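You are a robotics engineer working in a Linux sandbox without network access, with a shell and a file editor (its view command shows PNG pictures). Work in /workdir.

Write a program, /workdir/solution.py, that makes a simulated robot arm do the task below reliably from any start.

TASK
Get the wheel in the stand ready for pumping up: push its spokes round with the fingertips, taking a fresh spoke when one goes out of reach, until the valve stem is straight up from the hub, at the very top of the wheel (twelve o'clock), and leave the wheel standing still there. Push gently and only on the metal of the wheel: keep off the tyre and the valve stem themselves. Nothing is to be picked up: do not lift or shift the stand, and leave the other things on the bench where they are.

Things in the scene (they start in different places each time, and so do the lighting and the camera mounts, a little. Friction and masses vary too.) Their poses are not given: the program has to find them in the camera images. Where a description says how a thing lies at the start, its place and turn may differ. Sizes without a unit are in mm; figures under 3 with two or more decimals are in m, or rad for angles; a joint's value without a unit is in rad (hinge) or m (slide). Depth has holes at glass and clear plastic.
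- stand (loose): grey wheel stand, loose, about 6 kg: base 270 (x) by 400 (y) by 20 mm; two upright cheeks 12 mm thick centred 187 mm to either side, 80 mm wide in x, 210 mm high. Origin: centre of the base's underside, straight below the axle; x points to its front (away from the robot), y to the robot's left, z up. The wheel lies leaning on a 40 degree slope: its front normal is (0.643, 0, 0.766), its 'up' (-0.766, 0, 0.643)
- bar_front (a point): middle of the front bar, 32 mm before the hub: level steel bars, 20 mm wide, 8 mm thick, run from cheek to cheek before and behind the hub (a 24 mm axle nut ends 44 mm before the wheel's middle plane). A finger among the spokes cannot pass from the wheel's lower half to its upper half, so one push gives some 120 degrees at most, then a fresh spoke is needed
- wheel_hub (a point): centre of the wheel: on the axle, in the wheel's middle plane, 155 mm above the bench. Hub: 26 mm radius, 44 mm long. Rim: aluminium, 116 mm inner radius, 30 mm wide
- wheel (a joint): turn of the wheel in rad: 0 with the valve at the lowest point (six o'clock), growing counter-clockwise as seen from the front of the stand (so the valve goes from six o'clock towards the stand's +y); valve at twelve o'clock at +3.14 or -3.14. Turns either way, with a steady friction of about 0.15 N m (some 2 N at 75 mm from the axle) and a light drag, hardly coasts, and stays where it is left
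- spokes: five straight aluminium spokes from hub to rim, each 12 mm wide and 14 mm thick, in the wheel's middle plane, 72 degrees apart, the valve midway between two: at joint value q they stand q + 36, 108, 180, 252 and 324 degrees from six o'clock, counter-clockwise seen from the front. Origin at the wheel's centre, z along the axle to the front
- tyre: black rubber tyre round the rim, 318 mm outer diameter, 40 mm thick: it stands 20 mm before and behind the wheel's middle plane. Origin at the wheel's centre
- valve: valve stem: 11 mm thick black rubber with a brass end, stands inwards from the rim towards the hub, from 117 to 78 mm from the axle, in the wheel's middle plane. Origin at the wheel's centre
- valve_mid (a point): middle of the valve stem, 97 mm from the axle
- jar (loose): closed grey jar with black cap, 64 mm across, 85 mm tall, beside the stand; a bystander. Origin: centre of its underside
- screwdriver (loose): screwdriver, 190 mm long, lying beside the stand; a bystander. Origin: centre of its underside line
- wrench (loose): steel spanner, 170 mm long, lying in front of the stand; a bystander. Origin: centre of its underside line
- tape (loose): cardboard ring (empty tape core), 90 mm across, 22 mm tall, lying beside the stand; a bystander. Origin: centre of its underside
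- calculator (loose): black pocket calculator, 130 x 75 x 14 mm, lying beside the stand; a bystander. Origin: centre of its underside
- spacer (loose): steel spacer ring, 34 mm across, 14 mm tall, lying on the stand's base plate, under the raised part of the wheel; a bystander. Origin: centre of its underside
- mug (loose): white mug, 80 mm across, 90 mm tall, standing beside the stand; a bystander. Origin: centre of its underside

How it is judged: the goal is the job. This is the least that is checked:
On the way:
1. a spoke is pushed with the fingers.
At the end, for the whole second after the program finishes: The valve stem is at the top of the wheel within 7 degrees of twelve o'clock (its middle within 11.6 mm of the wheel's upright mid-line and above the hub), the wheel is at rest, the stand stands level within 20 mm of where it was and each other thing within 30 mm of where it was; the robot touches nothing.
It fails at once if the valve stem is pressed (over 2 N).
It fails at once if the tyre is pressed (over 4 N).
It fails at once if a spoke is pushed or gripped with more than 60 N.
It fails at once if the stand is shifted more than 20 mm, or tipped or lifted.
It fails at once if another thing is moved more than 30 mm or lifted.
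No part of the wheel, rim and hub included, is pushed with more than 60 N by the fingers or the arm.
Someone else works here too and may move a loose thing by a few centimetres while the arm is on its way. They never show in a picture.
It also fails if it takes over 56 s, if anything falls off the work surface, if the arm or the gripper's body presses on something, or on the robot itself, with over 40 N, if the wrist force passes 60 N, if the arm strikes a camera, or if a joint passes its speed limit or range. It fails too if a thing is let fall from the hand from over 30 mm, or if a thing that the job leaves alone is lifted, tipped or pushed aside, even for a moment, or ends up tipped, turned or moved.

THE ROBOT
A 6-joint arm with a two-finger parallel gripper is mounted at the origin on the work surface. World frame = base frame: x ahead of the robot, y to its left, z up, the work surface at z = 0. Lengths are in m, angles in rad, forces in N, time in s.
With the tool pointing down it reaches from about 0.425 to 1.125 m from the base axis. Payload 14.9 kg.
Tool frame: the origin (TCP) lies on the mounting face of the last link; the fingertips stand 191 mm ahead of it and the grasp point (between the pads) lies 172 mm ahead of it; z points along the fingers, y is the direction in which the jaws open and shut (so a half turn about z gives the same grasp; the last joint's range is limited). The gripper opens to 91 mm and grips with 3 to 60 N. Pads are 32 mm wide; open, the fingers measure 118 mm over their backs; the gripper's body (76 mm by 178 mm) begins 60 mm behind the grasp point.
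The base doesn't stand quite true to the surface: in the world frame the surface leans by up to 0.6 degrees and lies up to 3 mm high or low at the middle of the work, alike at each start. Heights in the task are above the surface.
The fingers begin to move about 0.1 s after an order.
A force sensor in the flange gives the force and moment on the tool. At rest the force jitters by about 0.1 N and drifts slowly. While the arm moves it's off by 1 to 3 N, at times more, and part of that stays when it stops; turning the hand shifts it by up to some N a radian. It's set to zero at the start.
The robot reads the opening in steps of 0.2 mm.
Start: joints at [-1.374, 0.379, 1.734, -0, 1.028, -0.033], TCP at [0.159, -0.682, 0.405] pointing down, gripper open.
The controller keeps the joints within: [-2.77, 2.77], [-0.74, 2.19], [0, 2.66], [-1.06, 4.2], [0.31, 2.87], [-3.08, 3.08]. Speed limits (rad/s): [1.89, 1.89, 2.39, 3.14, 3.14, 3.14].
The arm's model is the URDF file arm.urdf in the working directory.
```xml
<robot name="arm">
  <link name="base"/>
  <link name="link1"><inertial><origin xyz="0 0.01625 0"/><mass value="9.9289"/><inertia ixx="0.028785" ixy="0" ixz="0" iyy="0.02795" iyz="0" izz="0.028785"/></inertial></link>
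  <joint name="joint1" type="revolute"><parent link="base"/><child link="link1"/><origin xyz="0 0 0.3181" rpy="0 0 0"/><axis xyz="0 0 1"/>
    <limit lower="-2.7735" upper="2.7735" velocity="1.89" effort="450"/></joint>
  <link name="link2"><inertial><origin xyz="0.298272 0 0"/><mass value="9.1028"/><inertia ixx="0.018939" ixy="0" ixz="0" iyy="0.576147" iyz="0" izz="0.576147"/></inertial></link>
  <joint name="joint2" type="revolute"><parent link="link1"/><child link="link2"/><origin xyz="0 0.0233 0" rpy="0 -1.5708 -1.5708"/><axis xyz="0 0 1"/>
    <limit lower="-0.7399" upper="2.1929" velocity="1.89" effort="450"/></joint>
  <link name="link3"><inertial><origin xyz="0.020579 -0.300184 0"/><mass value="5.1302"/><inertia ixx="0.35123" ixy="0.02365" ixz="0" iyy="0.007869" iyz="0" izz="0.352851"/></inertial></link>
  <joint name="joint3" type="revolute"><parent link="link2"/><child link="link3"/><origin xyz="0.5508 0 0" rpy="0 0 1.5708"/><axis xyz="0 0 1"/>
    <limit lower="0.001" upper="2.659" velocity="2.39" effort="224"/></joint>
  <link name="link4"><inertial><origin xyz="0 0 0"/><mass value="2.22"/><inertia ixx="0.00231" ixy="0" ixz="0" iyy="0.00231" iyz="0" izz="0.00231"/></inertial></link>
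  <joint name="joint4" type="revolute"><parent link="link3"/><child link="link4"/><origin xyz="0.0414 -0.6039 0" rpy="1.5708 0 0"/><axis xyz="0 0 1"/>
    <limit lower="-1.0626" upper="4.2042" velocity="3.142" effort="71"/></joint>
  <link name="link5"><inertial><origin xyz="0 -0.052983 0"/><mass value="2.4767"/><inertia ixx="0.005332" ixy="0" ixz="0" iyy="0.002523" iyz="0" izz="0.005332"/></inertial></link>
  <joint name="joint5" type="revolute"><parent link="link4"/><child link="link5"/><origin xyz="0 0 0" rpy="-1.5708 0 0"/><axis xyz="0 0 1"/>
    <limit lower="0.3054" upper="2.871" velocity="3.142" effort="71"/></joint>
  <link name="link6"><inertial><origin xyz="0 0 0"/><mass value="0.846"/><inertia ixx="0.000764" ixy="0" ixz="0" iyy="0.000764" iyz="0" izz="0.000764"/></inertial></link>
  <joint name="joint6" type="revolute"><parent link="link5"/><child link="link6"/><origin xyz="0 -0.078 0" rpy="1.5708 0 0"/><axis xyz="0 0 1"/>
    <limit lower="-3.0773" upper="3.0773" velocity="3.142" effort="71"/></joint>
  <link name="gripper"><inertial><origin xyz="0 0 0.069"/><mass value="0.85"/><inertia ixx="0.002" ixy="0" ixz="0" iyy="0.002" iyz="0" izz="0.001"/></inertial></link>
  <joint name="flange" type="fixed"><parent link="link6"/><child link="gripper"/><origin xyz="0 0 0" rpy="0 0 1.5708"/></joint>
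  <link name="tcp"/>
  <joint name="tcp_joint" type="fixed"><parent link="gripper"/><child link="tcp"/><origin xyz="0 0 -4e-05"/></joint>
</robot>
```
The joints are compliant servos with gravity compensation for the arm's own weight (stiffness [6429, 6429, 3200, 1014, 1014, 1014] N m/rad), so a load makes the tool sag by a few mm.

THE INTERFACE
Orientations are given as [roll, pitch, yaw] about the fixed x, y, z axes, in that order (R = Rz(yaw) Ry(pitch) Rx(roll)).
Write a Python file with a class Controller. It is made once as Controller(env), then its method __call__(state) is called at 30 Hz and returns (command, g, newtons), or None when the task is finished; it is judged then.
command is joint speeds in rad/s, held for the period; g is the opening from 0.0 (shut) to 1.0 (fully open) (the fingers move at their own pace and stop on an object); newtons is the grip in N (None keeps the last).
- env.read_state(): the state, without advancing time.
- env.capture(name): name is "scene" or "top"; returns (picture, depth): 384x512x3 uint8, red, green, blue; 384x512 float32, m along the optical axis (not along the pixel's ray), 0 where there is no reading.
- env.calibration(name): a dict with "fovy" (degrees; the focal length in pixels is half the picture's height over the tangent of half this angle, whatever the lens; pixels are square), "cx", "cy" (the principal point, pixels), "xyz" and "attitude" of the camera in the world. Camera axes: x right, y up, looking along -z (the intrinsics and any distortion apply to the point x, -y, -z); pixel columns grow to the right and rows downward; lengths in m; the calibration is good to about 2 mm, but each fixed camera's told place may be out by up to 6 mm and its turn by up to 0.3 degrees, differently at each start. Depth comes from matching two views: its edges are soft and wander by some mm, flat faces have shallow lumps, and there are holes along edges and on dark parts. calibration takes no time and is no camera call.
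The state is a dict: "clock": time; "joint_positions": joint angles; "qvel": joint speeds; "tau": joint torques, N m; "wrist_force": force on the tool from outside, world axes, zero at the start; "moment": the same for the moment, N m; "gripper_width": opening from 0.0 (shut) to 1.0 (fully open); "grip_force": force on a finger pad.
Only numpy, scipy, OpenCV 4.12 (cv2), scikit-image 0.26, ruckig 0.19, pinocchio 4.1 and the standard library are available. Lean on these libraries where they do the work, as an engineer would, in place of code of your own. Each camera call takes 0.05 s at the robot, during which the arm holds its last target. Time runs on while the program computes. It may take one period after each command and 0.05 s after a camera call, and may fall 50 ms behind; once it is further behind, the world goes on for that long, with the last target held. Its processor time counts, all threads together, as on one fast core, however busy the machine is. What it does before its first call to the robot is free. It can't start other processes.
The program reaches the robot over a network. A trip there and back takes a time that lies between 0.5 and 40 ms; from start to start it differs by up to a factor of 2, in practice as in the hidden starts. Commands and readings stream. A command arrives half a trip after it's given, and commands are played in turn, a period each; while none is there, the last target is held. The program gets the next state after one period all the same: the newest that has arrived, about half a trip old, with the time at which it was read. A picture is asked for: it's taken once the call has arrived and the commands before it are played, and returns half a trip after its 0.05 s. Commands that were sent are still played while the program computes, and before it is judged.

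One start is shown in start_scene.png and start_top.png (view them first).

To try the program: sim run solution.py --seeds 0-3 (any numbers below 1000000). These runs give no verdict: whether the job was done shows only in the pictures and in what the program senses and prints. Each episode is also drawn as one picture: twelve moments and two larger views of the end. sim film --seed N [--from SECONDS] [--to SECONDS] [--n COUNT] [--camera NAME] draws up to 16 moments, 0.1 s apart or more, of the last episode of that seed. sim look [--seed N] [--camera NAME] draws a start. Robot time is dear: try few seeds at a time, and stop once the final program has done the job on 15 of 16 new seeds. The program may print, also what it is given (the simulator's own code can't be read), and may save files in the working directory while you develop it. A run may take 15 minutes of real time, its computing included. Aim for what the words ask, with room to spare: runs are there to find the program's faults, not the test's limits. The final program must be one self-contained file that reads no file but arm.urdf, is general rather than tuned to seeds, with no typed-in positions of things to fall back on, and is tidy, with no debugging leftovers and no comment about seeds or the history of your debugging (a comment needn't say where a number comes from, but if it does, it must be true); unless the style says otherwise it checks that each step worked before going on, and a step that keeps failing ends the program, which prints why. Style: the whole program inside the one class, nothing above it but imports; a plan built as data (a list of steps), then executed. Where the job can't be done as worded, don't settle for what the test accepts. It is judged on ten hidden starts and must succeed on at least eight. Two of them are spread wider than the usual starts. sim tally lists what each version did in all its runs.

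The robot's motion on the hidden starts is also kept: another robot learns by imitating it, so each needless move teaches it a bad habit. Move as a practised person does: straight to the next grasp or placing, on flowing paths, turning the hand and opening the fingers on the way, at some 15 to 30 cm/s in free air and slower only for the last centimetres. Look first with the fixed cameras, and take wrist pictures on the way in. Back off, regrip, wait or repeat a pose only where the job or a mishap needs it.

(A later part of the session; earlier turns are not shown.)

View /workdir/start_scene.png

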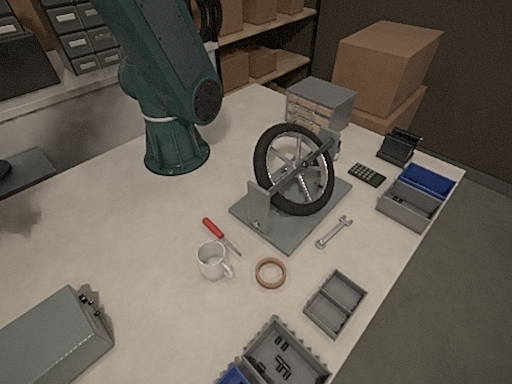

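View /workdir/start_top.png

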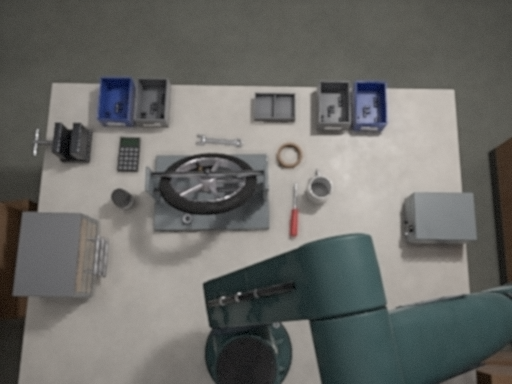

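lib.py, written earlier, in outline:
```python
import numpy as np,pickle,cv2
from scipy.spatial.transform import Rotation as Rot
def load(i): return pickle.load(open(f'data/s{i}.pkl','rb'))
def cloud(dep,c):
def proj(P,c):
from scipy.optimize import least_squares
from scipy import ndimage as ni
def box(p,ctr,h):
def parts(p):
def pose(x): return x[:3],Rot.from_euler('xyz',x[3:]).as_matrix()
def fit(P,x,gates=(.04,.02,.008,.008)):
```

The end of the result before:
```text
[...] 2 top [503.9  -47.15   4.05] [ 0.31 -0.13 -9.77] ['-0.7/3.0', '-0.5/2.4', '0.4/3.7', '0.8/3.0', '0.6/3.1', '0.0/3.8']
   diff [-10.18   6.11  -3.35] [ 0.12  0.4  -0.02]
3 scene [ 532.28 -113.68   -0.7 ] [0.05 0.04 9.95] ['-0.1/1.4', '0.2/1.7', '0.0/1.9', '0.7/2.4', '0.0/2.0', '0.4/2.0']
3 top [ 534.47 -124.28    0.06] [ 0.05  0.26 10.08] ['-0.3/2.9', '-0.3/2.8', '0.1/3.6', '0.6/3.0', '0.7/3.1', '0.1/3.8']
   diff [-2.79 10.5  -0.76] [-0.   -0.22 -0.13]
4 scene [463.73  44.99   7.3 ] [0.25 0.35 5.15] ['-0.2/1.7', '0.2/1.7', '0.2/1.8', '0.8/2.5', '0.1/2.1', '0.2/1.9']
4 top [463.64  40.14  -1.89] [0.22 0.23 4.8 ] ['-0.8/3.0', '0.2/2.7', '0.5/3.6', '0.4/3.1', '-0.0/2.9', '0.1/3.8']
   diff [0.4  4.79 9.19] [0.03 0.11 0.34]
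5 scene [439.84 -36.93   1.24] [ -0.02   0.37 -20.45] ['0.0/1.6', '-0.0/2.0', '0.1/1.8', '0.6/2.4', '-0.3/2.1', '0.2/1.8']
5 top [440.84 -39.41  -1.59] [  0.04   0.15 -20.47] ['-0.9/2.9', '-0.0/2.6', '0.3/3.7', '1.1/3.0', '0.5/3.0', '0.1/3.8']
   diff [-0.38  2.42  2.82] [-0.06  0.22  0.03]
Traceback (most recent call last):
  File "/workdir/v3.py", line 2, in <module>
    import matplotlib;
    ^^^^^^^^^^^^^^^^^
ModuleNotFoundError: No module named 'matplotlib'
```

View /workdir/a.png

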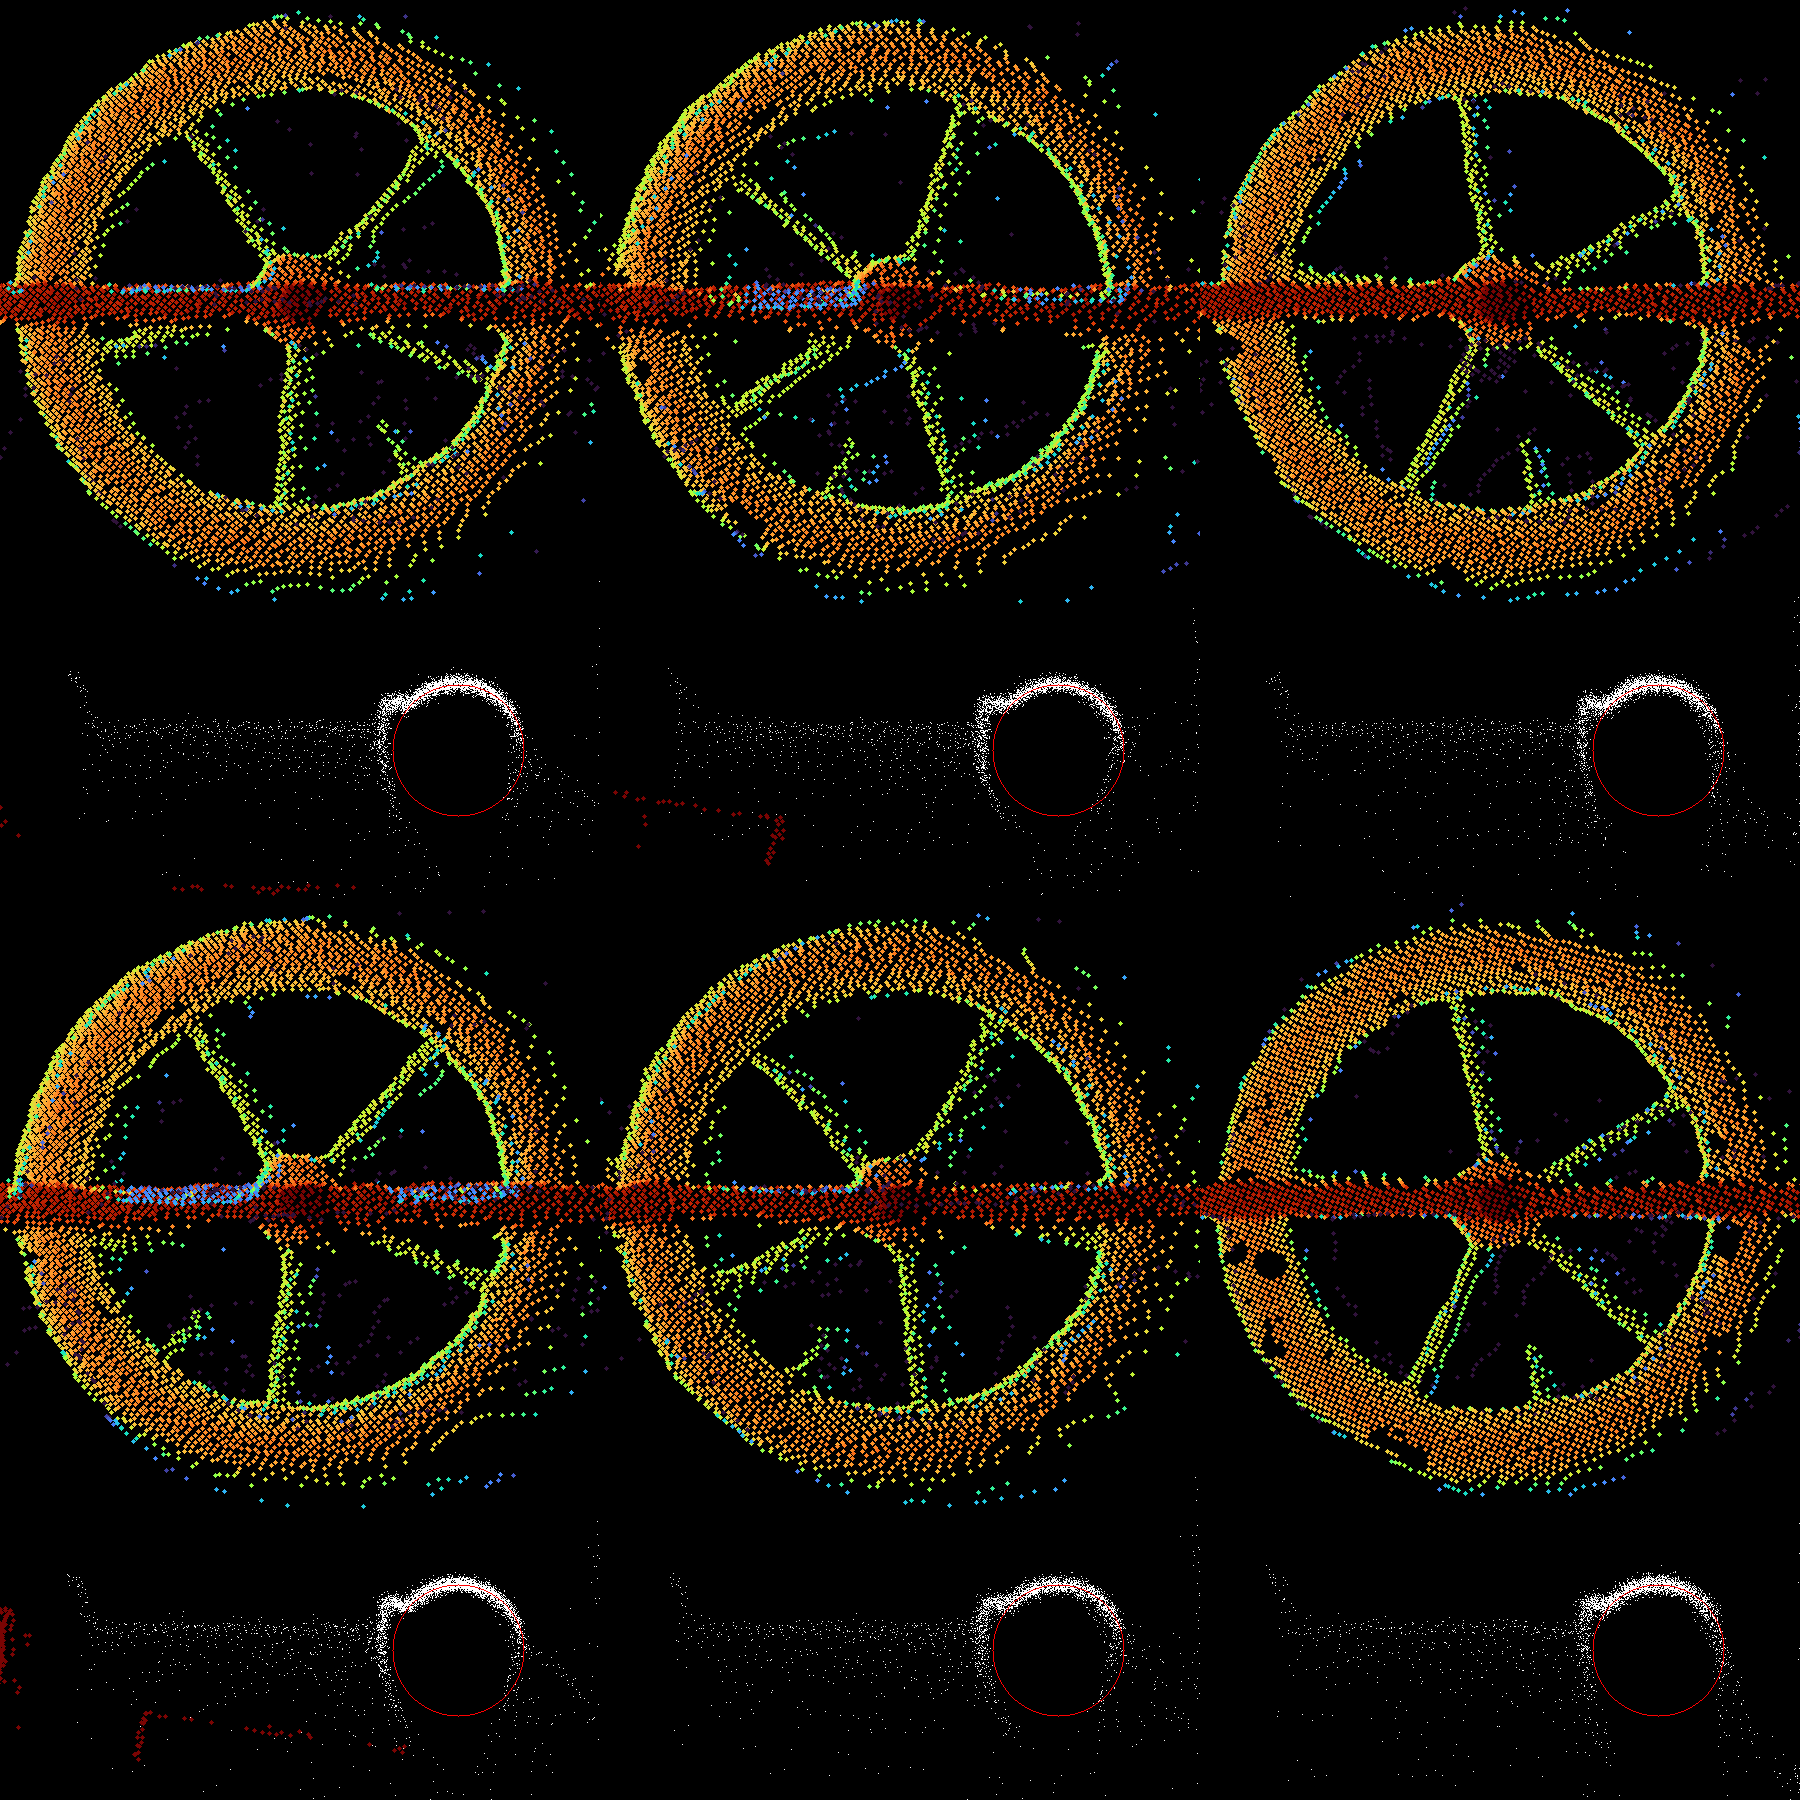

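```bash
cd /workdir; cat > probe2.py <<'E'
import numpy as np, pickle, pinocchio as pin
from scipy.spatial.transform import Rotation as Rot
class Controller:
    def __init__(s, env):
        s.env=env; s.m=pin.buildModelFromUrdf('arm.urdf'); s.d=s.m.createData(); s.f=s.m.getFrameId('tcp'); s.g=s.run()
    def fk(s,q):
        pin.framesForwardKinematics(s.m,s.d,q); return s.d.oMf[s.f].copy()
    def ik(s,p,R,q):
        q=q.copy(); p=p-R[:,2]*.191
        for _ in range(100):
            M=s.fk(q); e=np.r_[p-M.translation,pin.log3(R@M.rotation.T)]
            dq=np.linalg.solve(pin.computeFrameJacobian(s.m,s.d,q,s.f,pin.LOCAL_WORLD_ALIGNED),e)
            q+=dq*min(1,.3/abs(dq).max())
        return q
    def __call__(s,st):
        s.st=st; return next(s.g,None)
    def run(s):
        q=s.st['joint_positions'].copy(); print(s.fk(q)); out=[]; log=[]
        W=Rot.from_euler('y',40,degrees=True).as_matrix(); C=np.array([.49,-.065,.157])
        for w,a in (([-.045,-.065,.07],0),([-.045,.065,.07],0),([.045,.065,.07],0),([.045,-.065,.07],0),([.045,-.065,.07],50),([-.045,-.065,.07],-50),([-.045,-.065,.07],-90)):
            R=W@Rot.from_euler('z',a,degrees=True).as_matrix()@np.array([[0,1,0],[1,0,0],[0,0,-1.]])
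            if (R[:,1]@s.fk(np.r_[0,q[1:5],0]).rotation[:,1])<0 and a==0: s.flip=True
            if getattr(s,'flip',0): R=R*[-1,-1,1]
            g=s.ik(C+W@w,R,np.array([0,.4,1.9,0,1.5,0.])); print(g.round(2))
            N=int(30*max(1,2.6*abs(g-q).max())); q0=q.copy()
            for k in range(1,N+8):
                u=min(1,k/N); n=q0+(g-q0)*(10*u**3-15*u**4+6*u**5); v=(n-q)*30; q=n
                yield v,0.,10
                log.append((s.st,q.copy()))
            out.append(dict(scene=[s.env.capture('scene') for _ in range(4)],top=[s.env.capture('top')],scene_cal=s.env.calibration('scene'),top_cal=s.env.calibration('top'),st=s.env.read_state(),T=s.fk(s.env.read_state()['joint_positions']).homogeneous))
            print((s.env.read_state()['joint_positions']-q).round(4),s.st['wrist_force'],s.st['gripper_width'],s.st['grip_force'])
        pickle.dump((out,log),open('data/hand.pkl','wb'))
E
sim run probe2.py --seeds 0; ls pics
cat > v4.py <<'E'
from lib import *
out,log=pickle.load(open('data/hand.pkl','rb'))
r=[cv2.resize(d['scene'][0][0][40:290,130:380,::-1],None,fx=2,fy=2,interpolation=cv2.INTER_CUBIC) for d in out]+[cv2.resize(out[0]['top'][0][0][60:310,130:380,::-1],None,fx=2,fy=2)]
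a=np.zeros((900,2000,3),np.uint8)
for j,d in enumerate(out):
    dep=np.median([x[1] for x in d['scene']],0); ok=(dep>0)&(ni.maximum_filter(dep,3)-ni.minimum_filter(dep,3)<.02)
    p=(cloud(dep,d['scene_cal'])[ok]-d['T'][:3,3])@d['T'][:3,:3]
    p=p[(abs(p[:,0])<.07)&(abs(p[:,1])<.11)&(p[:,2]>-.01)&(p[:,2]<.205)]
    col=[(0,0,255),(0,255,0),(255,100,0),(0,255,255),(255,0,255),(255,255,0),(255,255,255)][j]
    for x,y,z in p*4000:
        cv2.circle(a,(int(300+x),int(50+z)),1,col,-1);cv2.circle(a,(int(1000+y),int(50+z)),1,col,-1);cv2.circle(a,(int(1720+x),int(450+y)),1,col,-1)
for c,h in((300,38),(1000,89)): cv2.rectangle(a,(c-h*4,50),(c+h*4,50+112*4),(128,128,128))
for c,h in((300,16),(1000,13.5)): cv2.rectangle(a,(int(c-h*4),50+448),(int(c+h*4),50+191*4),(128,128,128))
cv2.rectangle(a,(1720-152,450-356),(1720+152,450+356),(128,128,128))
cv2.imwrite('a.png',np.vstack([np.hstack(r[:4]),np.hstack(r[4:]),a]))
E
python3 v4.py
```

View /workdir/a.png

```text
seed 0: ran (19.38 s, 0.09 s of it while the program computed)
  peaks (forces smoothed over 0.04 s; joint_speed as a share of its limit): {'wrist_N': 1.71, 'joint_speed': 0.39}
  printed:
      R =
        0.973706      0.22781 -0.000223653
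         0.22781    -0.973705   0.00111527
     3.62978e-05   -0.0011369    -0.999999
      p =  0.159377 -0.681395  0.404072
    
    [-0.22  0.4   1.78 -0.14  1.65 -0.18]
    [ 0.      0.     -0.0001 -0.     -0.0001  0.    ] [-5.72422218 -3.79829052  3.25056604] 0.004429533144749249 0.0
    [-0.03  0.38  1.81 -0.02  1.65 -0.03]
    [ 0.     -0.     -0.0001 -0.     -0.0001  0.0001] [-6.49974856 -3.48166068  3.43526635] 0.004429533144749249 0.0
    [-0.03  0.55  1.67 -0.02  1.62 -0.02]
    [ 0.      0.0001 -0.0001  0.     -0.0001  0.0001] [-5.87152298 -3.02988426  3.38271041] 0.004429533144749249 0.0
    [-0.2   0.57  1.65 -0.13  1.61 -0.16]
    [ 0.      0.0001 -0.0001  0.     -0.0001  0.    ] [-5.43947461 -2.98631776  3.3952979 ] 0.004429533144749249 0.0
    [-0.2   0.57  1.65 -0.13  1.61 -1.04]
    [ 0.0001  0.     -0.0002  0.     -0.0001  0.0001] [-5.68011872 -8.26169004  3.99621106] 0.004429533144749249 0.0
    [-0.22  0.4   1.78 -0.14  1.65  0.69]
    [ 0.      0.0001 -0.0001  0.     -0.0001  0.0001] [-2.7251292  -0.19872432  1.02742426] 0.004429533144749249 0.0
    [-0.22  0.4   1.78 -0.14  1.65  1.39]
    [ 0.     -0.     -0.0001  0.     -0.0001  0.0001] [ 0.05627059 -0.76147689 -2.41416742] 0.004429533144749249 0.0
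seed 0 drawn, picture: /workdir/pics/film_7_0.png
1 run
film_7_0.png
```

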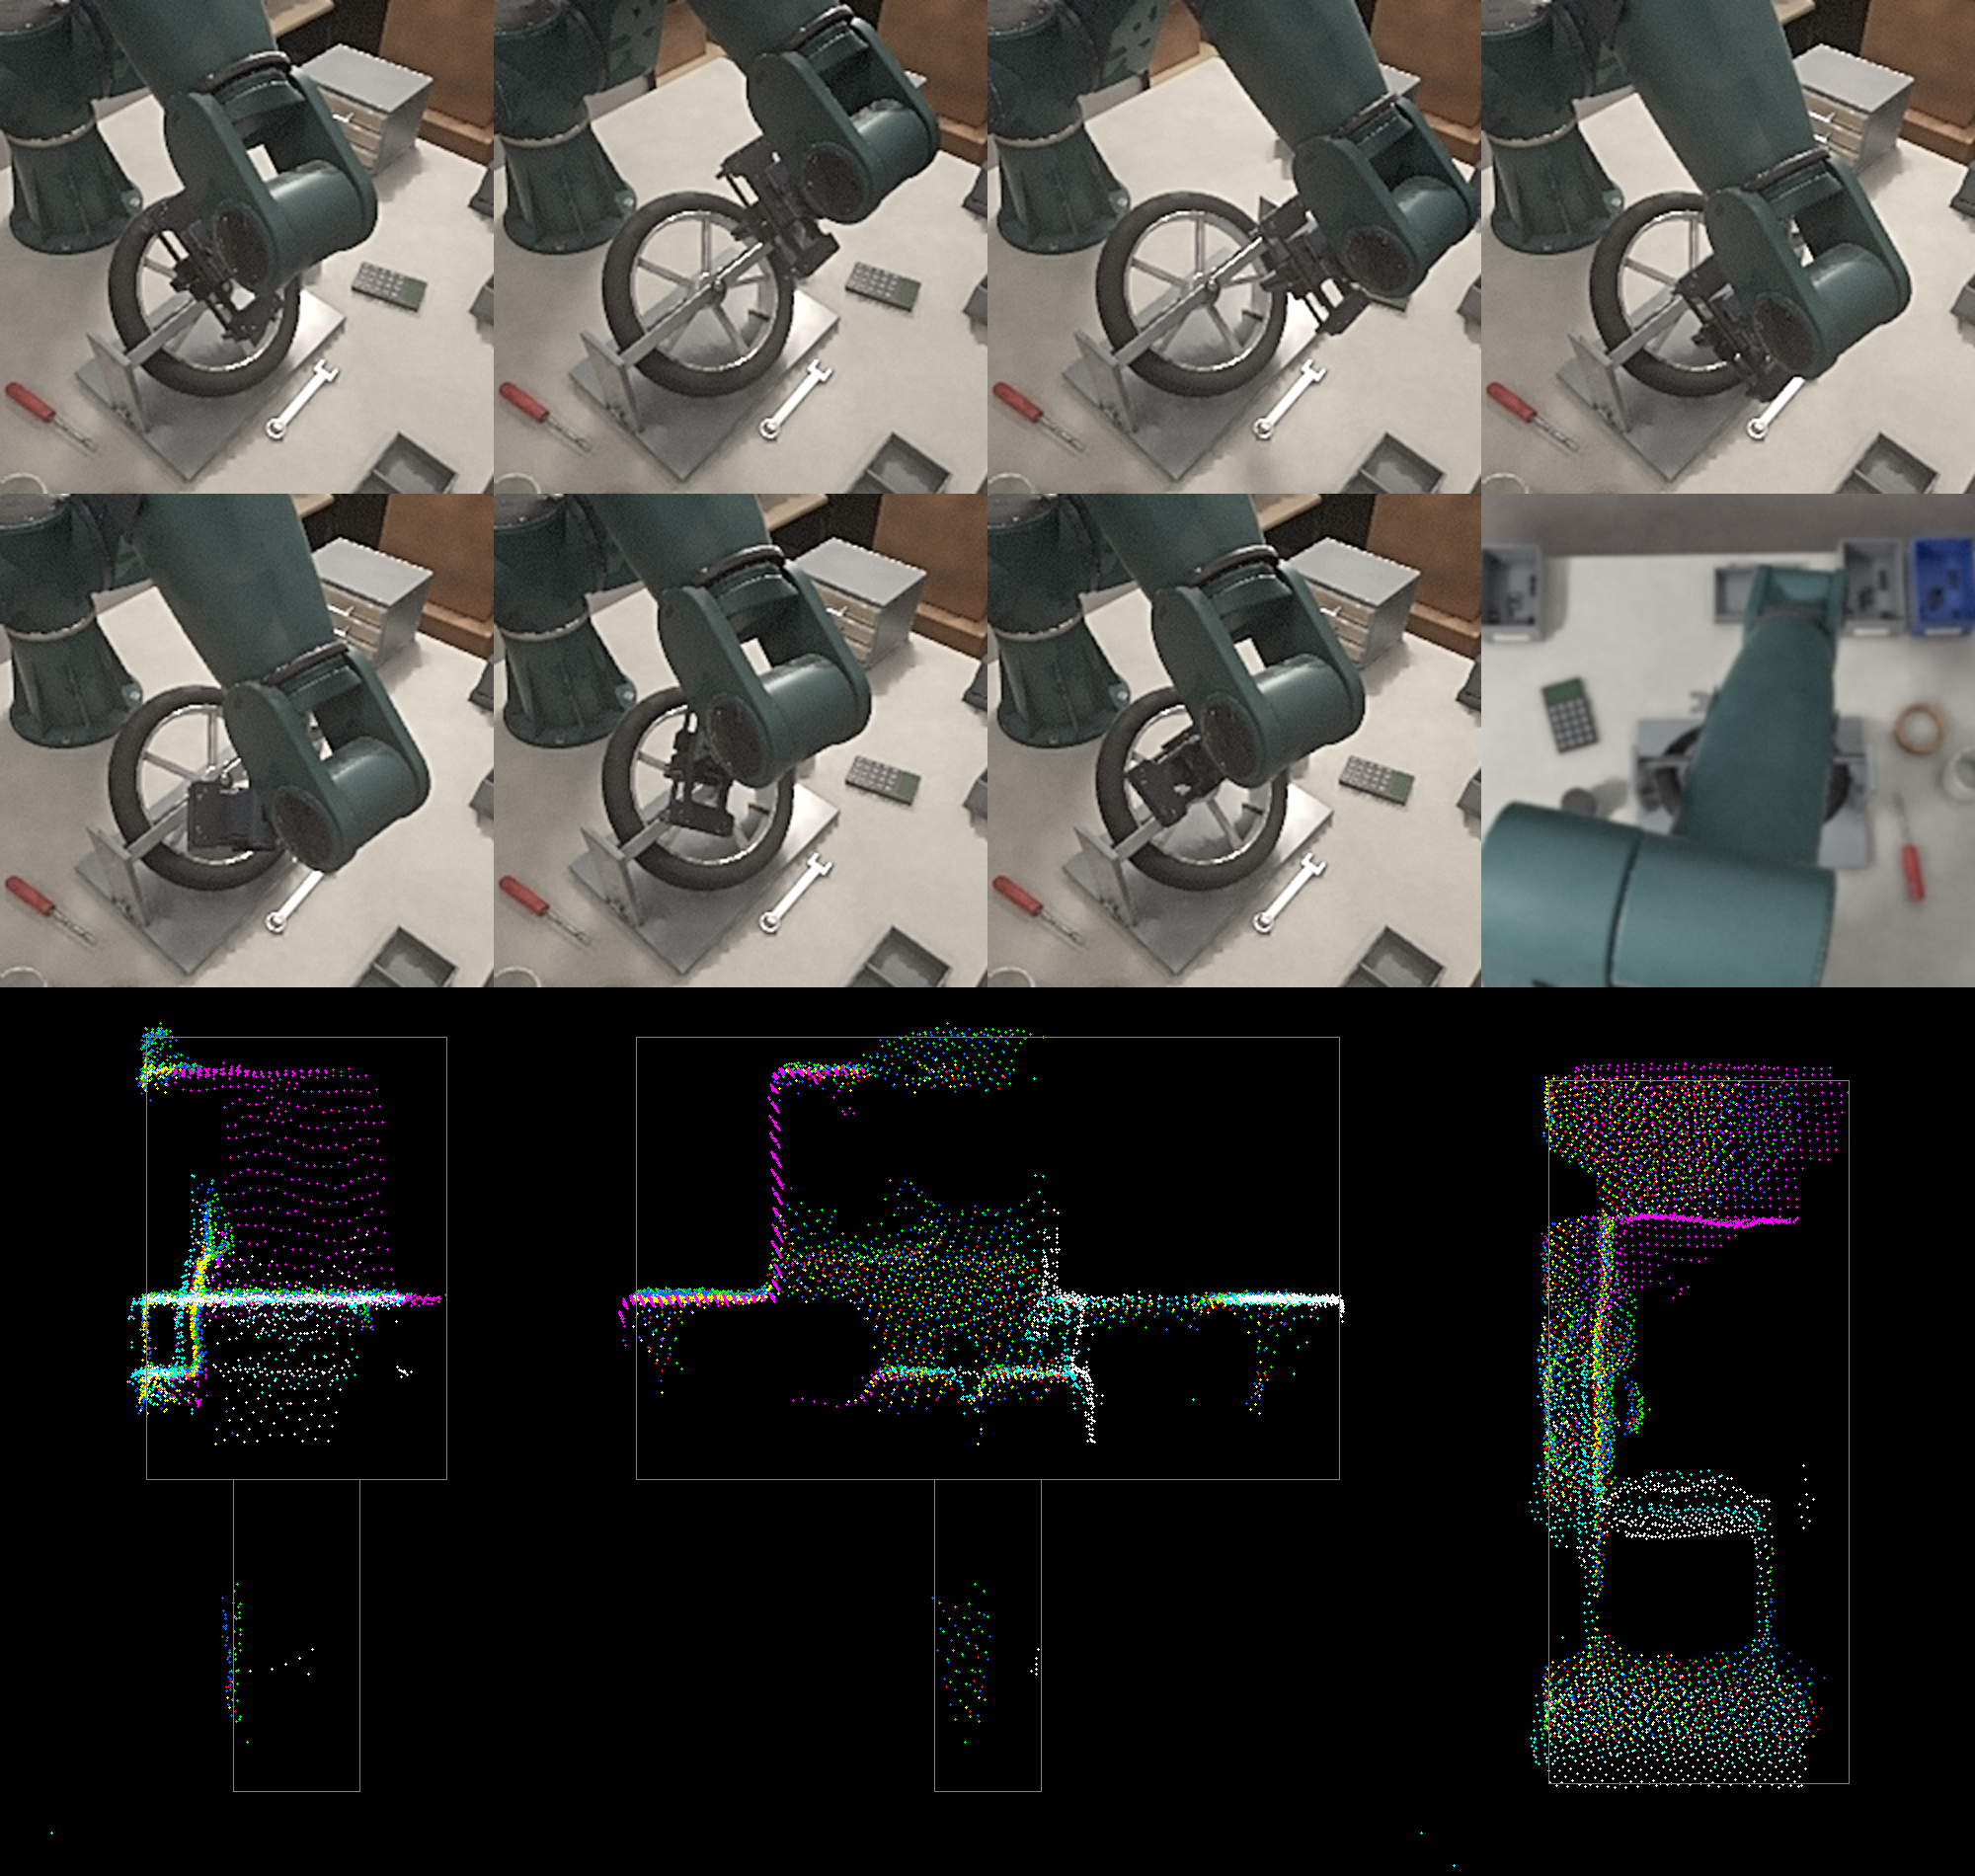

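View /workdir/pics/film_7_0.png

```bash
cd /workdir; sim film --seed 0 --camera side --n 2; cat > v5.py <<'E'
from lib import *
import pinocchio as pin
np.set_printoptions(precision=2,suppress=True,linewidth=150)
out,log=pickle.load(open('data/hand.pkl','rb'))
for st,q in log[:150:3]: print('%.2f'%st['clock'],st['wrist_force'],st['moment'],(st['joint_positions']-q)*100)
m=pin.buildModelFromUrdf('arm.urdf');D=m.createData()
a=np.zeros((1400,2100,3),np.uint8)
cols=[(0,0,255),(0,255,0),(255,100,0),(0,255,255),(255,0,255),(255,255,0),(255,255,255)]
for j,d in enumerate(out):
    dep=np.median([x[1] for x in d['scene']],0); ok=(dep>0)&(ni.maximum_filter(dep,3)-ni.minimum_filter(dep,3)<.015)
    pin.forwardKinematics(m,D,d['st']['joint_positions']); T=D.oMi[4].homogeneous
    p=(cloud(dep,d['scene_cal'])[ok]-T[:3,3])@T[:3,:3]
    p=p[(abs(p[:,0])<.1)&(abs(p[:,1])<.11)&(p[:,2]>-.15)&(p[:,2]<.08)]
    for x,y,z in p*3000:
        for u in ((350+x,460+z),(1050+y,460+z),(1750+x,350+y)): cv2.circle(a,(int(u[0]),int(u[1])),0,cols[j],-1)
for u in((350,460),(1050,460),(1750,350)): cv2.drawMarker(a,u,(255,255,255),markerSize=300)
X=pickle.load(open('data/X.pkl','rb'))
for i in range(6):
    d=load(i);dep=np.median([x[1] for x in d['scene']],0); ok=(dep>0)&(ni.maximum_filter(dep,3)-ni.minimum_filter(dep,3)<.04)
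    p=cloud(dep,d['scene_cal'])[ok]; p=p[(np.hypot(p[:,0],p[:,1])<.17)&(p[:,2]<.3)]
    for x,y,z in p*2000:
        cv2.circle(a,(int(np.hypot(x,y)+i*220),int(1350-z)),0,cols[i],-1)
        if 160<z<360: cv2.circle(a,(int(1750+x),int(1050+y)),0,cols[i],-1)
cv2.imwrite('a.png',a)
E
python3 v5.py
```

View /workdir/a.png

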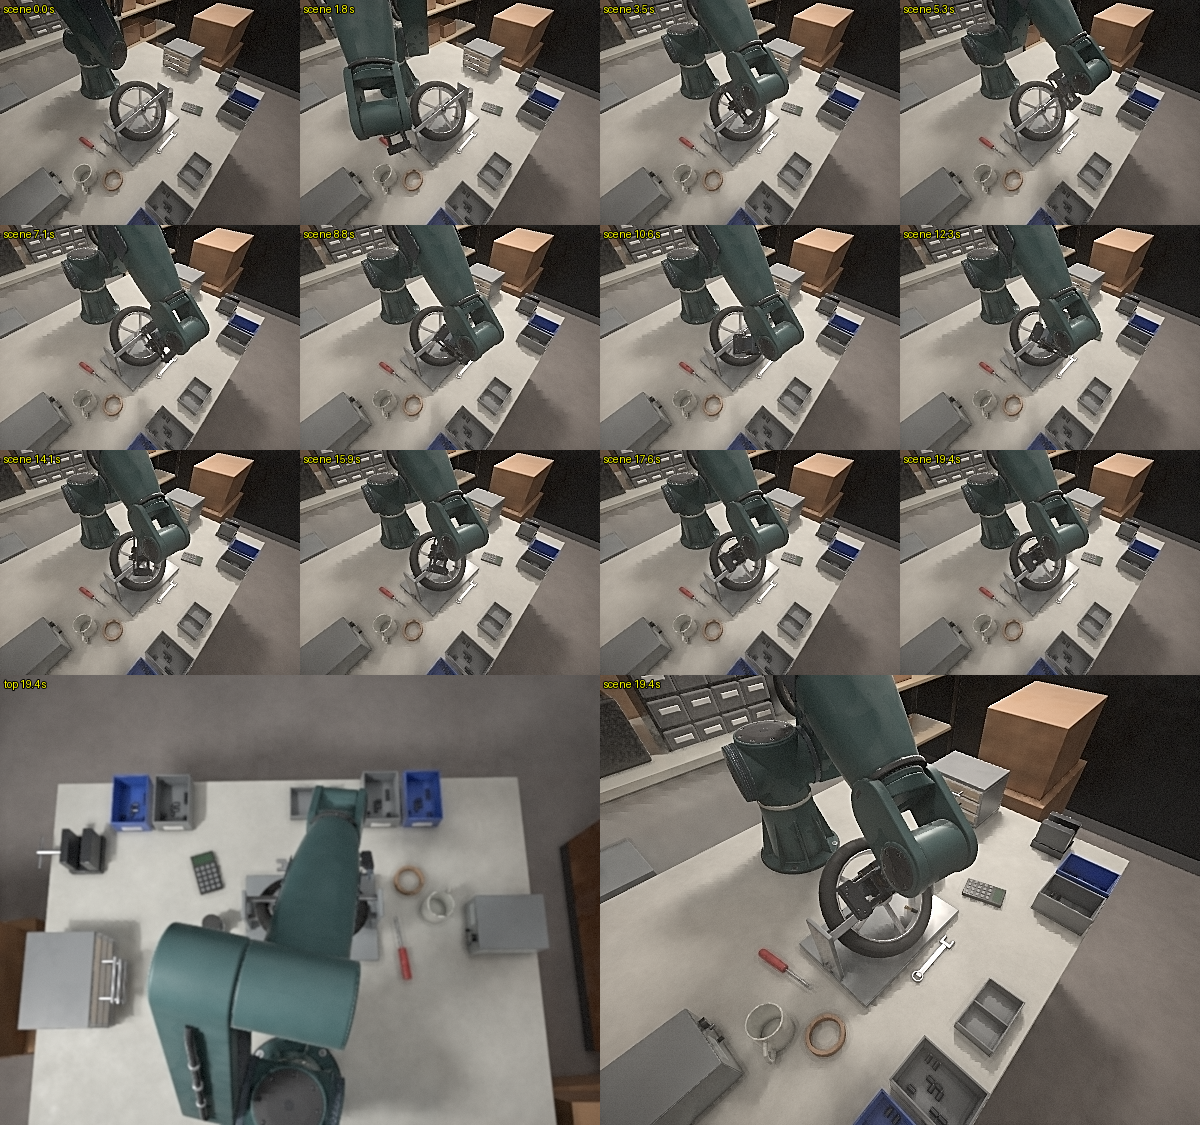

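```text
0.03 [ 0.31  0.06 -0.05] [-0.01 -0.   -0.01] [-0.   -0.    0.   -0.    0.    0.01]
0.13 [-0.15 -0.41  0.1 ] [-0.02  0.    0.01] [-0.01  0.   -0.01  0.   -0.01  0.01]
0.23 [-1.36 -0.27 -0.8 ] [-0.02  0.04  0.01] [-0.03  0.   -0.01 -0.01 -0.01  0.01]
0.33 [-1.08 -0.02  0.29] [-0.03  0.02  0.01] [-0.04  0.   -0.01 -0.01 -0.01  0.01]
0.43 [-0.77 -0.63  0.44] [-0.02  0.02  0.01] [-0.05  0.   -0.01 -0.02  0.    0.  ]
0.53 [-0.77  1.16 -2.12] [-0.  0.  0.] [-0.04  0.   -0.02 -0.02  0.02  0.  ]
0.63 [-1.45  1.47 -0.77] [-0.02  0.    0.02] [-0.02  0.   -0.02 -0.02  0.03 -0.  ]
0.73 [-2.32 -0.86 -0.12] [-0.03 -0.01  0.01] [ 0.01  0.01 -0.02 -0.03  0.05 -0.  ]
0.83 [-3.68 -0.95  1.05] [-0.04  0.02  0.03] [ 0.04  0.01 -0.02 -0.03  0.06 -0.01]
0.93 [-2.13 -0.81 -1.75] [-0.09 -0.    0.03] [ 0.08  0.01 -0.03 -0.04  0.07 -0.02]
1.03 [-1.66  1.2   2.33] [-0.08 -0.01  0.03] [ 0.11  0.01 -0.03 -0.03  0.09 -0.02]
1.13 [-1.47  1.08  0.26] [-0.11 -0.01  0.04] [ 0.15  0.01 -0.04 -0.04  0.1  -0.02]
1.23 [-2.78  0.29  0.68] [-0.14 -0.03  0.05] [ 0.19  0.02 -0.04 -0.03  0.12 -0.02]
1.33 [-5.68 -0.14  0.58] [-0.14 -0.04  0.06] [ 0.22  0.02 -0.03 -0.03  0.12 -0.03]
1.43 [-2.97 -2.67  0.82] [-0.14 -0.06  0.07] [ 0.26  0.02 -0.03 -0.03  0.14 -0.03]
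1.53 [-5.83  0.18  0.8 ] [-0.16 -0.07  0.1 ] [ 0.29  0.02 -0.04 -0.04  0.15 -0.03]
1.63 [-3.98 -1.65  4.18] [-0.17 -0.11  0.1 ] [ 0.3   0.01 -0.04 -0.04  0.15 -0.03]
1.73 [-2.97 -0.38  2.19] [-0.15 -0.15  0.09] [ 0.32  0.02 -0.03 -0.03  0.15 -0.03]
1.83 [-5.26 -1.55  2.5 ] [-0.15 -0.16  0.1 ] [ 0.34  0.02 -0.03 -0.03  0.14 -0.03]
1.93 [-3.51 -2.23  3.63] [-0.14 -0.16  0.11] [ 0.34  0.02 -0.02 -0.03  0.14 -0.03]
2.03 [-3.84 -1.96  3.23] [-0.13 -0.18  0.11] [ 0.34  0.01 -0.02 -0.02  0.14 -0.03]
2.13 [-6.29 -2.61  3.81] [-0.13 -0.23  0.11] [ 0.33  0.01 -0.01 -0.02  0.13 -0.03]
2.23 [-6.2  -2.45  3.65] [-0.11 -0.22  0.12] [ 0.32  0.01 -0.01 -0.01  0.11 -0.02]
2.33 [-5.36 -1.74  3.15] [-0.12 -0.26  0.12] [ 0.29  0.01 -0.01 -0.01  0.1  -0.02]
2.43 [-5.6  -3.3   2.55] [-0.1  -0.23  0.12] [ 0.27  0.01 -0.   -0.01  0.09 -0.01]
2.53 [-8.3  -4.    4.04] [-0.1  -0.23  0.12] [ 0.23  0.01  0.   -0.    0.07 -0.02]
2.63 [-5.83 -3.97  3.37] [-0.1  -0.27  0.13] [ 0.2   0.01  0.    0.    0.05 -0.01]
2.73 [-5.8  -3.55  2.28] [-0.09 -0.27  0.13] [ 0.15  0.   -0.01 -0.    0.03 -0.  ]
2.83 [-5.94 -3.67  3.5 ] [-0.1  -0.26  0.12] [ 0.12  0.   -0.01  0.    0.02 -0.  ]
2.93 [-5.79 -3.83  3.31] [-0.1  -0.27  0.12] [ 0.07  0.01 -0.01 -0.    0.01 -0.  ]
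3.03 [-5.72 -3.91  3.17] [-0.08 -0.28  0.12] [ 0.03 -0.   -0.01  0.   -0.01  0.01]
3.13 [-5.76 -3.53  3.  ] [-0.09 -0.29  0.12] [ 0.02  0.   -0.01 -0.   -0.01  0.01]
3.50 [-5.53 -3.45  3.22] [-0.08 -0.28  0.12] [-0.    0.   -0.01 -0.   -0.01  0.  ]
3.60 [-6.39 -3.5   2.33] [-0.09 -0.28  0.12] [-0.05  0.   -0.02 -0.04 -0.01 -0.02]
3.70 [-5.88 -3.84  3.69] [-0.08 -0.27  0.11] [-0.1   0.   -0.03 -0.04 -0.02 -0.01]
3.80 [-5.23 -4.08  4.29] [-0.09 -0.26  0.12] [-0.09  0.   -0.03 -0.01 -0.01  0.03]
3.90 [-5.42 -4.16  1.88] [-0.08 -0.27  0.1 ] [-0.02  0.01 -0.02  0.03 -0.01  0.07]
4.00 [-7.25 -2.36  3.1 ] [-0.07 -0.27  0.11] [ 0.07 -0.01 -0.01  0.08 -0.01  0.12]
4.10 [-5.39 -4.7   3.43] [-0.1  -0.27  0.13] [ 0.16 -0.01  0.    0.12 -0.01  0.15]
4.20 [-5.09 -4.64  4.49] [-0.09 -0.26  0.12] [ 0.22 -0.02  0.01  0.13 -0.01  0.15]
4.30 [-5.54 -4.19  3.32] [-0.09 -0.3   0.12] [ 0.24 -0.02  0.02  0.12 -0.    0.13]
4.40 [-6.88 -3.86  3.02] [-0.1  -0.28  0.13] [ 0.21 -0.03  0.01  0.08 -0.01  0.08]
4.50 [-6.06 -3.82  3.15] [-0.1  -0.27  0.13] [ 0.11 -0.01  0.    0.03 -0.01  0.03]
4.60 [-6.06 -3.51  3.3 ] [-0.09 -0.25  0.12] [ 0.04 -0.01 -0.01  0.   -0.01  0.01]
4.70 [-6.5  -3.48  3.44] [-0.08 -0.26  0.12] [ 0.01  0.   -0.01 -0.   -0.01  0.01]
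5.07 [-6.37 -4.02  2.98] [-0.09 -0.25  0.13] [ 0.   -0.03  0.01 -0.   -0.    0.  ]
5.17 [-7.63 -5.19  3.04] [-0.09 -0.22  0.13] [ 0.   -0.08  0.02  0.    0.01  0.01]
5.27 [-5.76 -4.84  3.75] [-0.08 -0.24  0.12] [ 0.01 -0.09  0.01 -0.    0.01  0.01]
5.37 [-6.86 -3.35  4.26] [-0.07 -0.23  0.11] [ 0.   -0.05 -0.03 -0.   -0.    0.01]
5.47 [-7.17 -3.31  3.87] [-0.07 -0.24  0.1 ] [ 0.    0.03 -0.08  0.   -0.03  0.01]
refused: cameras: scene, top
```

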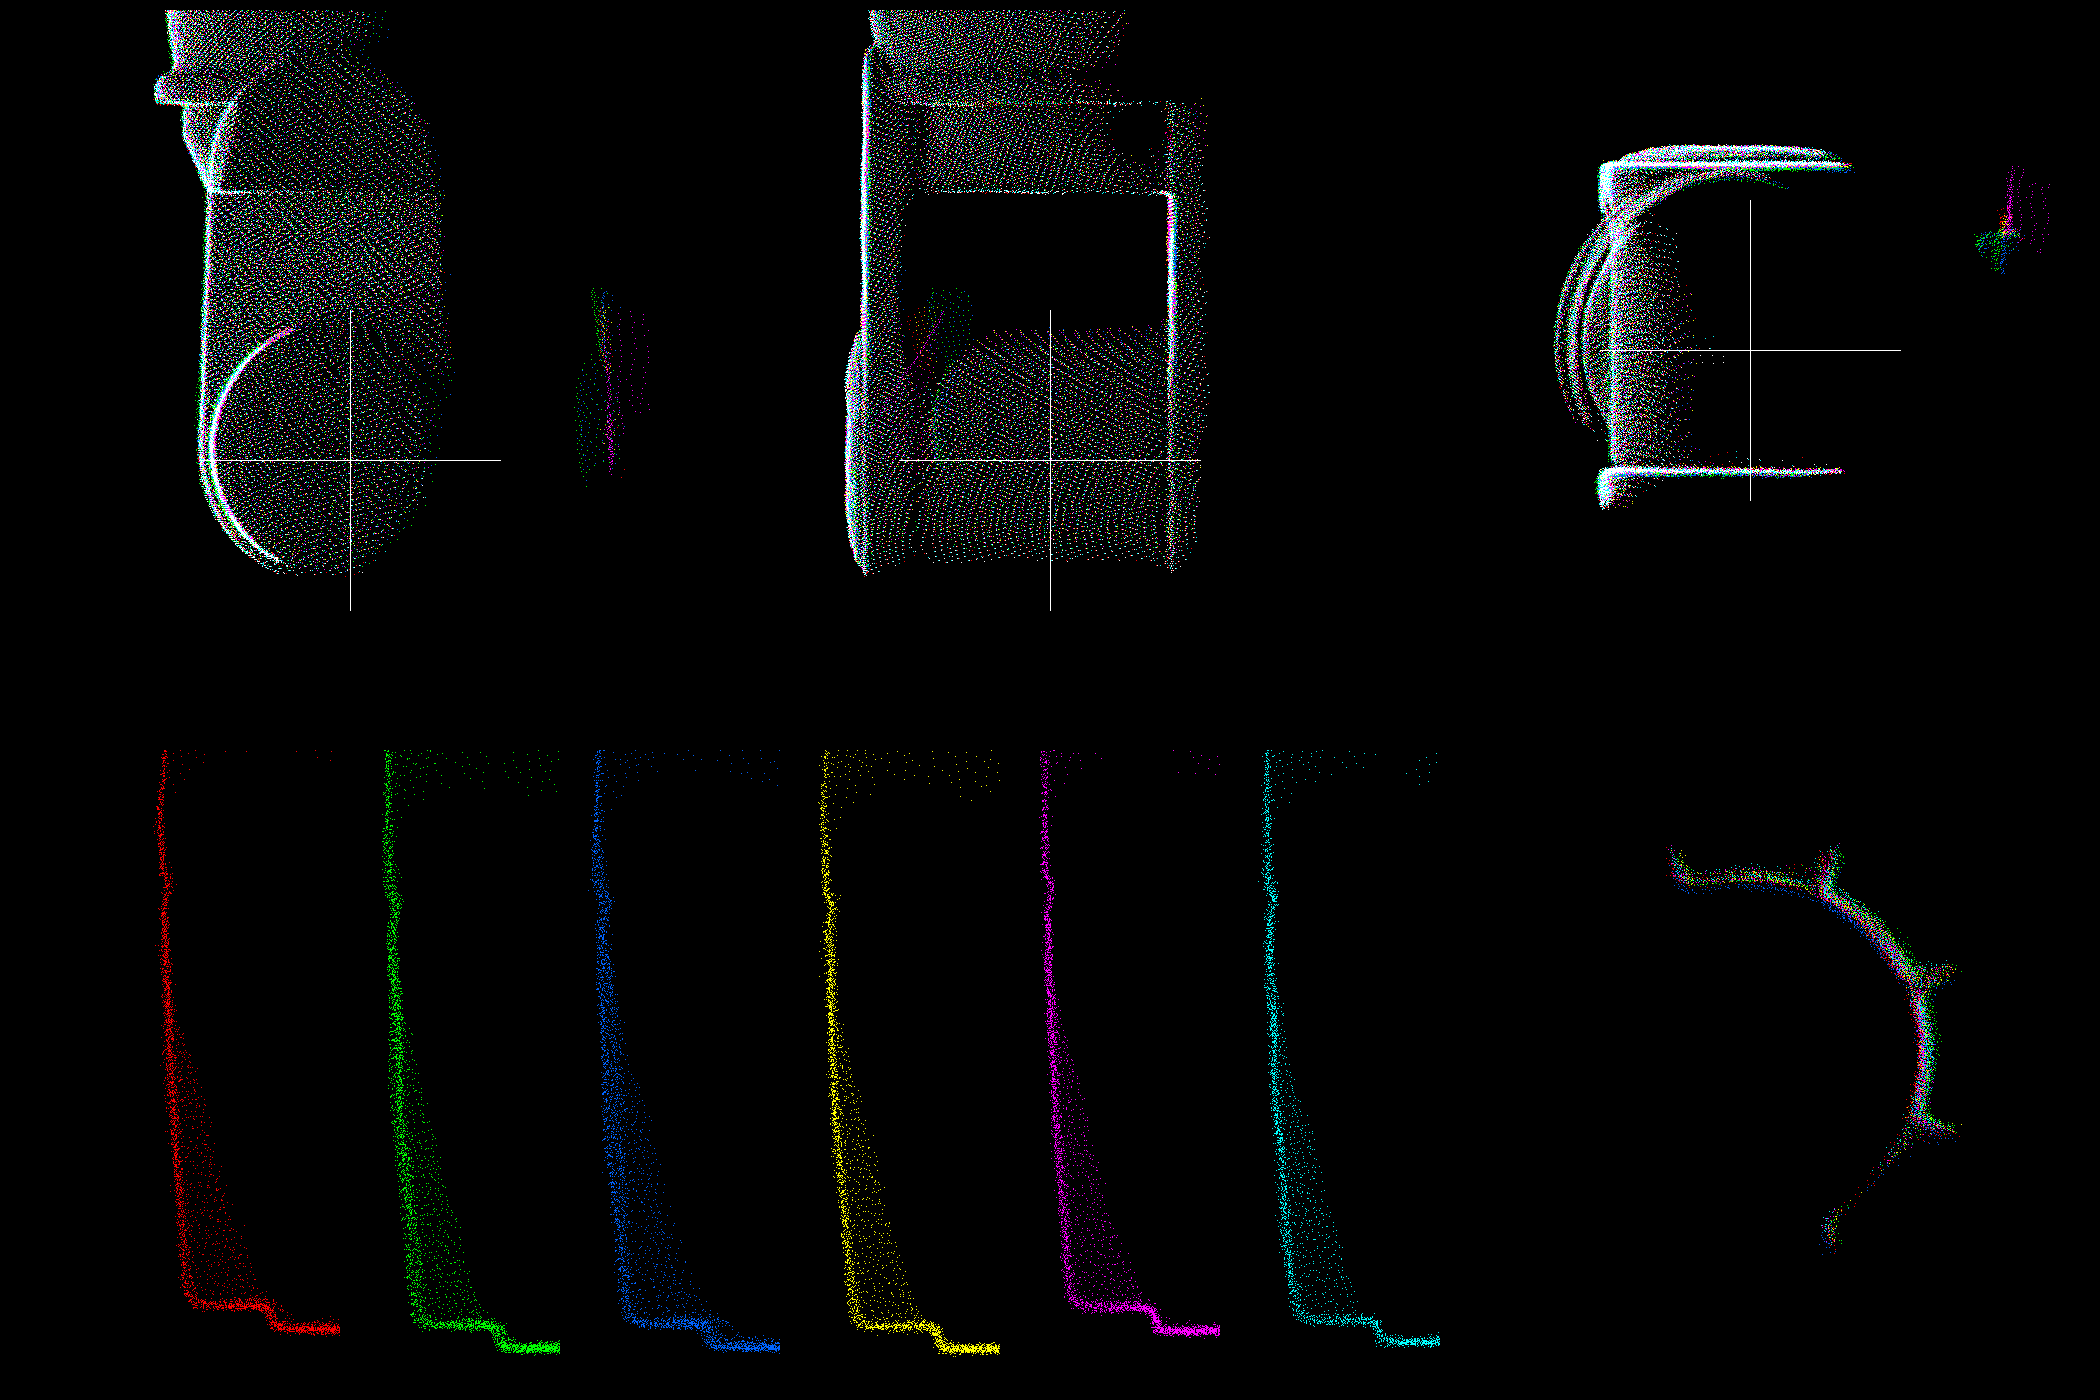

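```bash
cd /workdir; cat > probe3.py <<'E'
import numpy as np, pickle, pinocchio as pin
class Controller:
    def __init__(s, env):
        s.env=env; s.m=pin.buildModelFromUrdf('arm.urdf'); s.d=s.m.createData(); s.f=s.m.getFrameId('tcp'); s.g=s.run()
    def fk(s,q):
        pin.framesForwardKinematics(s.m,s.d,q); return s.d.oMf[s.f].copy()
    def __call__(s,st):
        s.st=st; return next(s.g,None)
    def run(s):
        q=s.st['joint_positions'].copy(); out=[]
        for a in (-2.36,-1.57,-.78,0,.78,1.57,2.36,3.0):
            g=np.array([-.3,-.05,1.95,0,.36,a])
            N=int(30*max(1,1.4*abs(g-q).max())); q0=q.copy()
            for k in range(1,N+6):
                u=min(1,k/N); n=q0+(g-q0)*(10*u**3-15*u**4+6*u**5); v=(n-q)*30; q=n
                yield v,0.,10
            out.append(dict(scene=[s.env.capture('scene') for _ in range(3)],scene_cal=s.env.calibration('scene'),st=s.env.read_state(),T=s.fk(s.env.read_state()['joint_positions']).homogeneous))
        pickle.dump(out,open('data/hand2.pkl','wb'))
E
python3 -c "
from probe3 import *; from lib import *
c=Controller(None); M=c.fk(np.array([-.3,-.05,1.95,0,.36,0])); t=M.act(np.array([0,0,.191])); print(M,t,proj(t,load(1)['scene_cal']))"
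```

```text
  R =
    0.295529     0.607522     0.737279
    0.955334    -0.187932    -0.228076
-3.17429e-06      0.77175    -0.635926
  p =  0.571224 -0.152312  0.584221
 [ 0.71204444 -0.19587486  0.46275964] (array([276.85986118, 163.93485115]), np.float64(0.3857883691365327))
```

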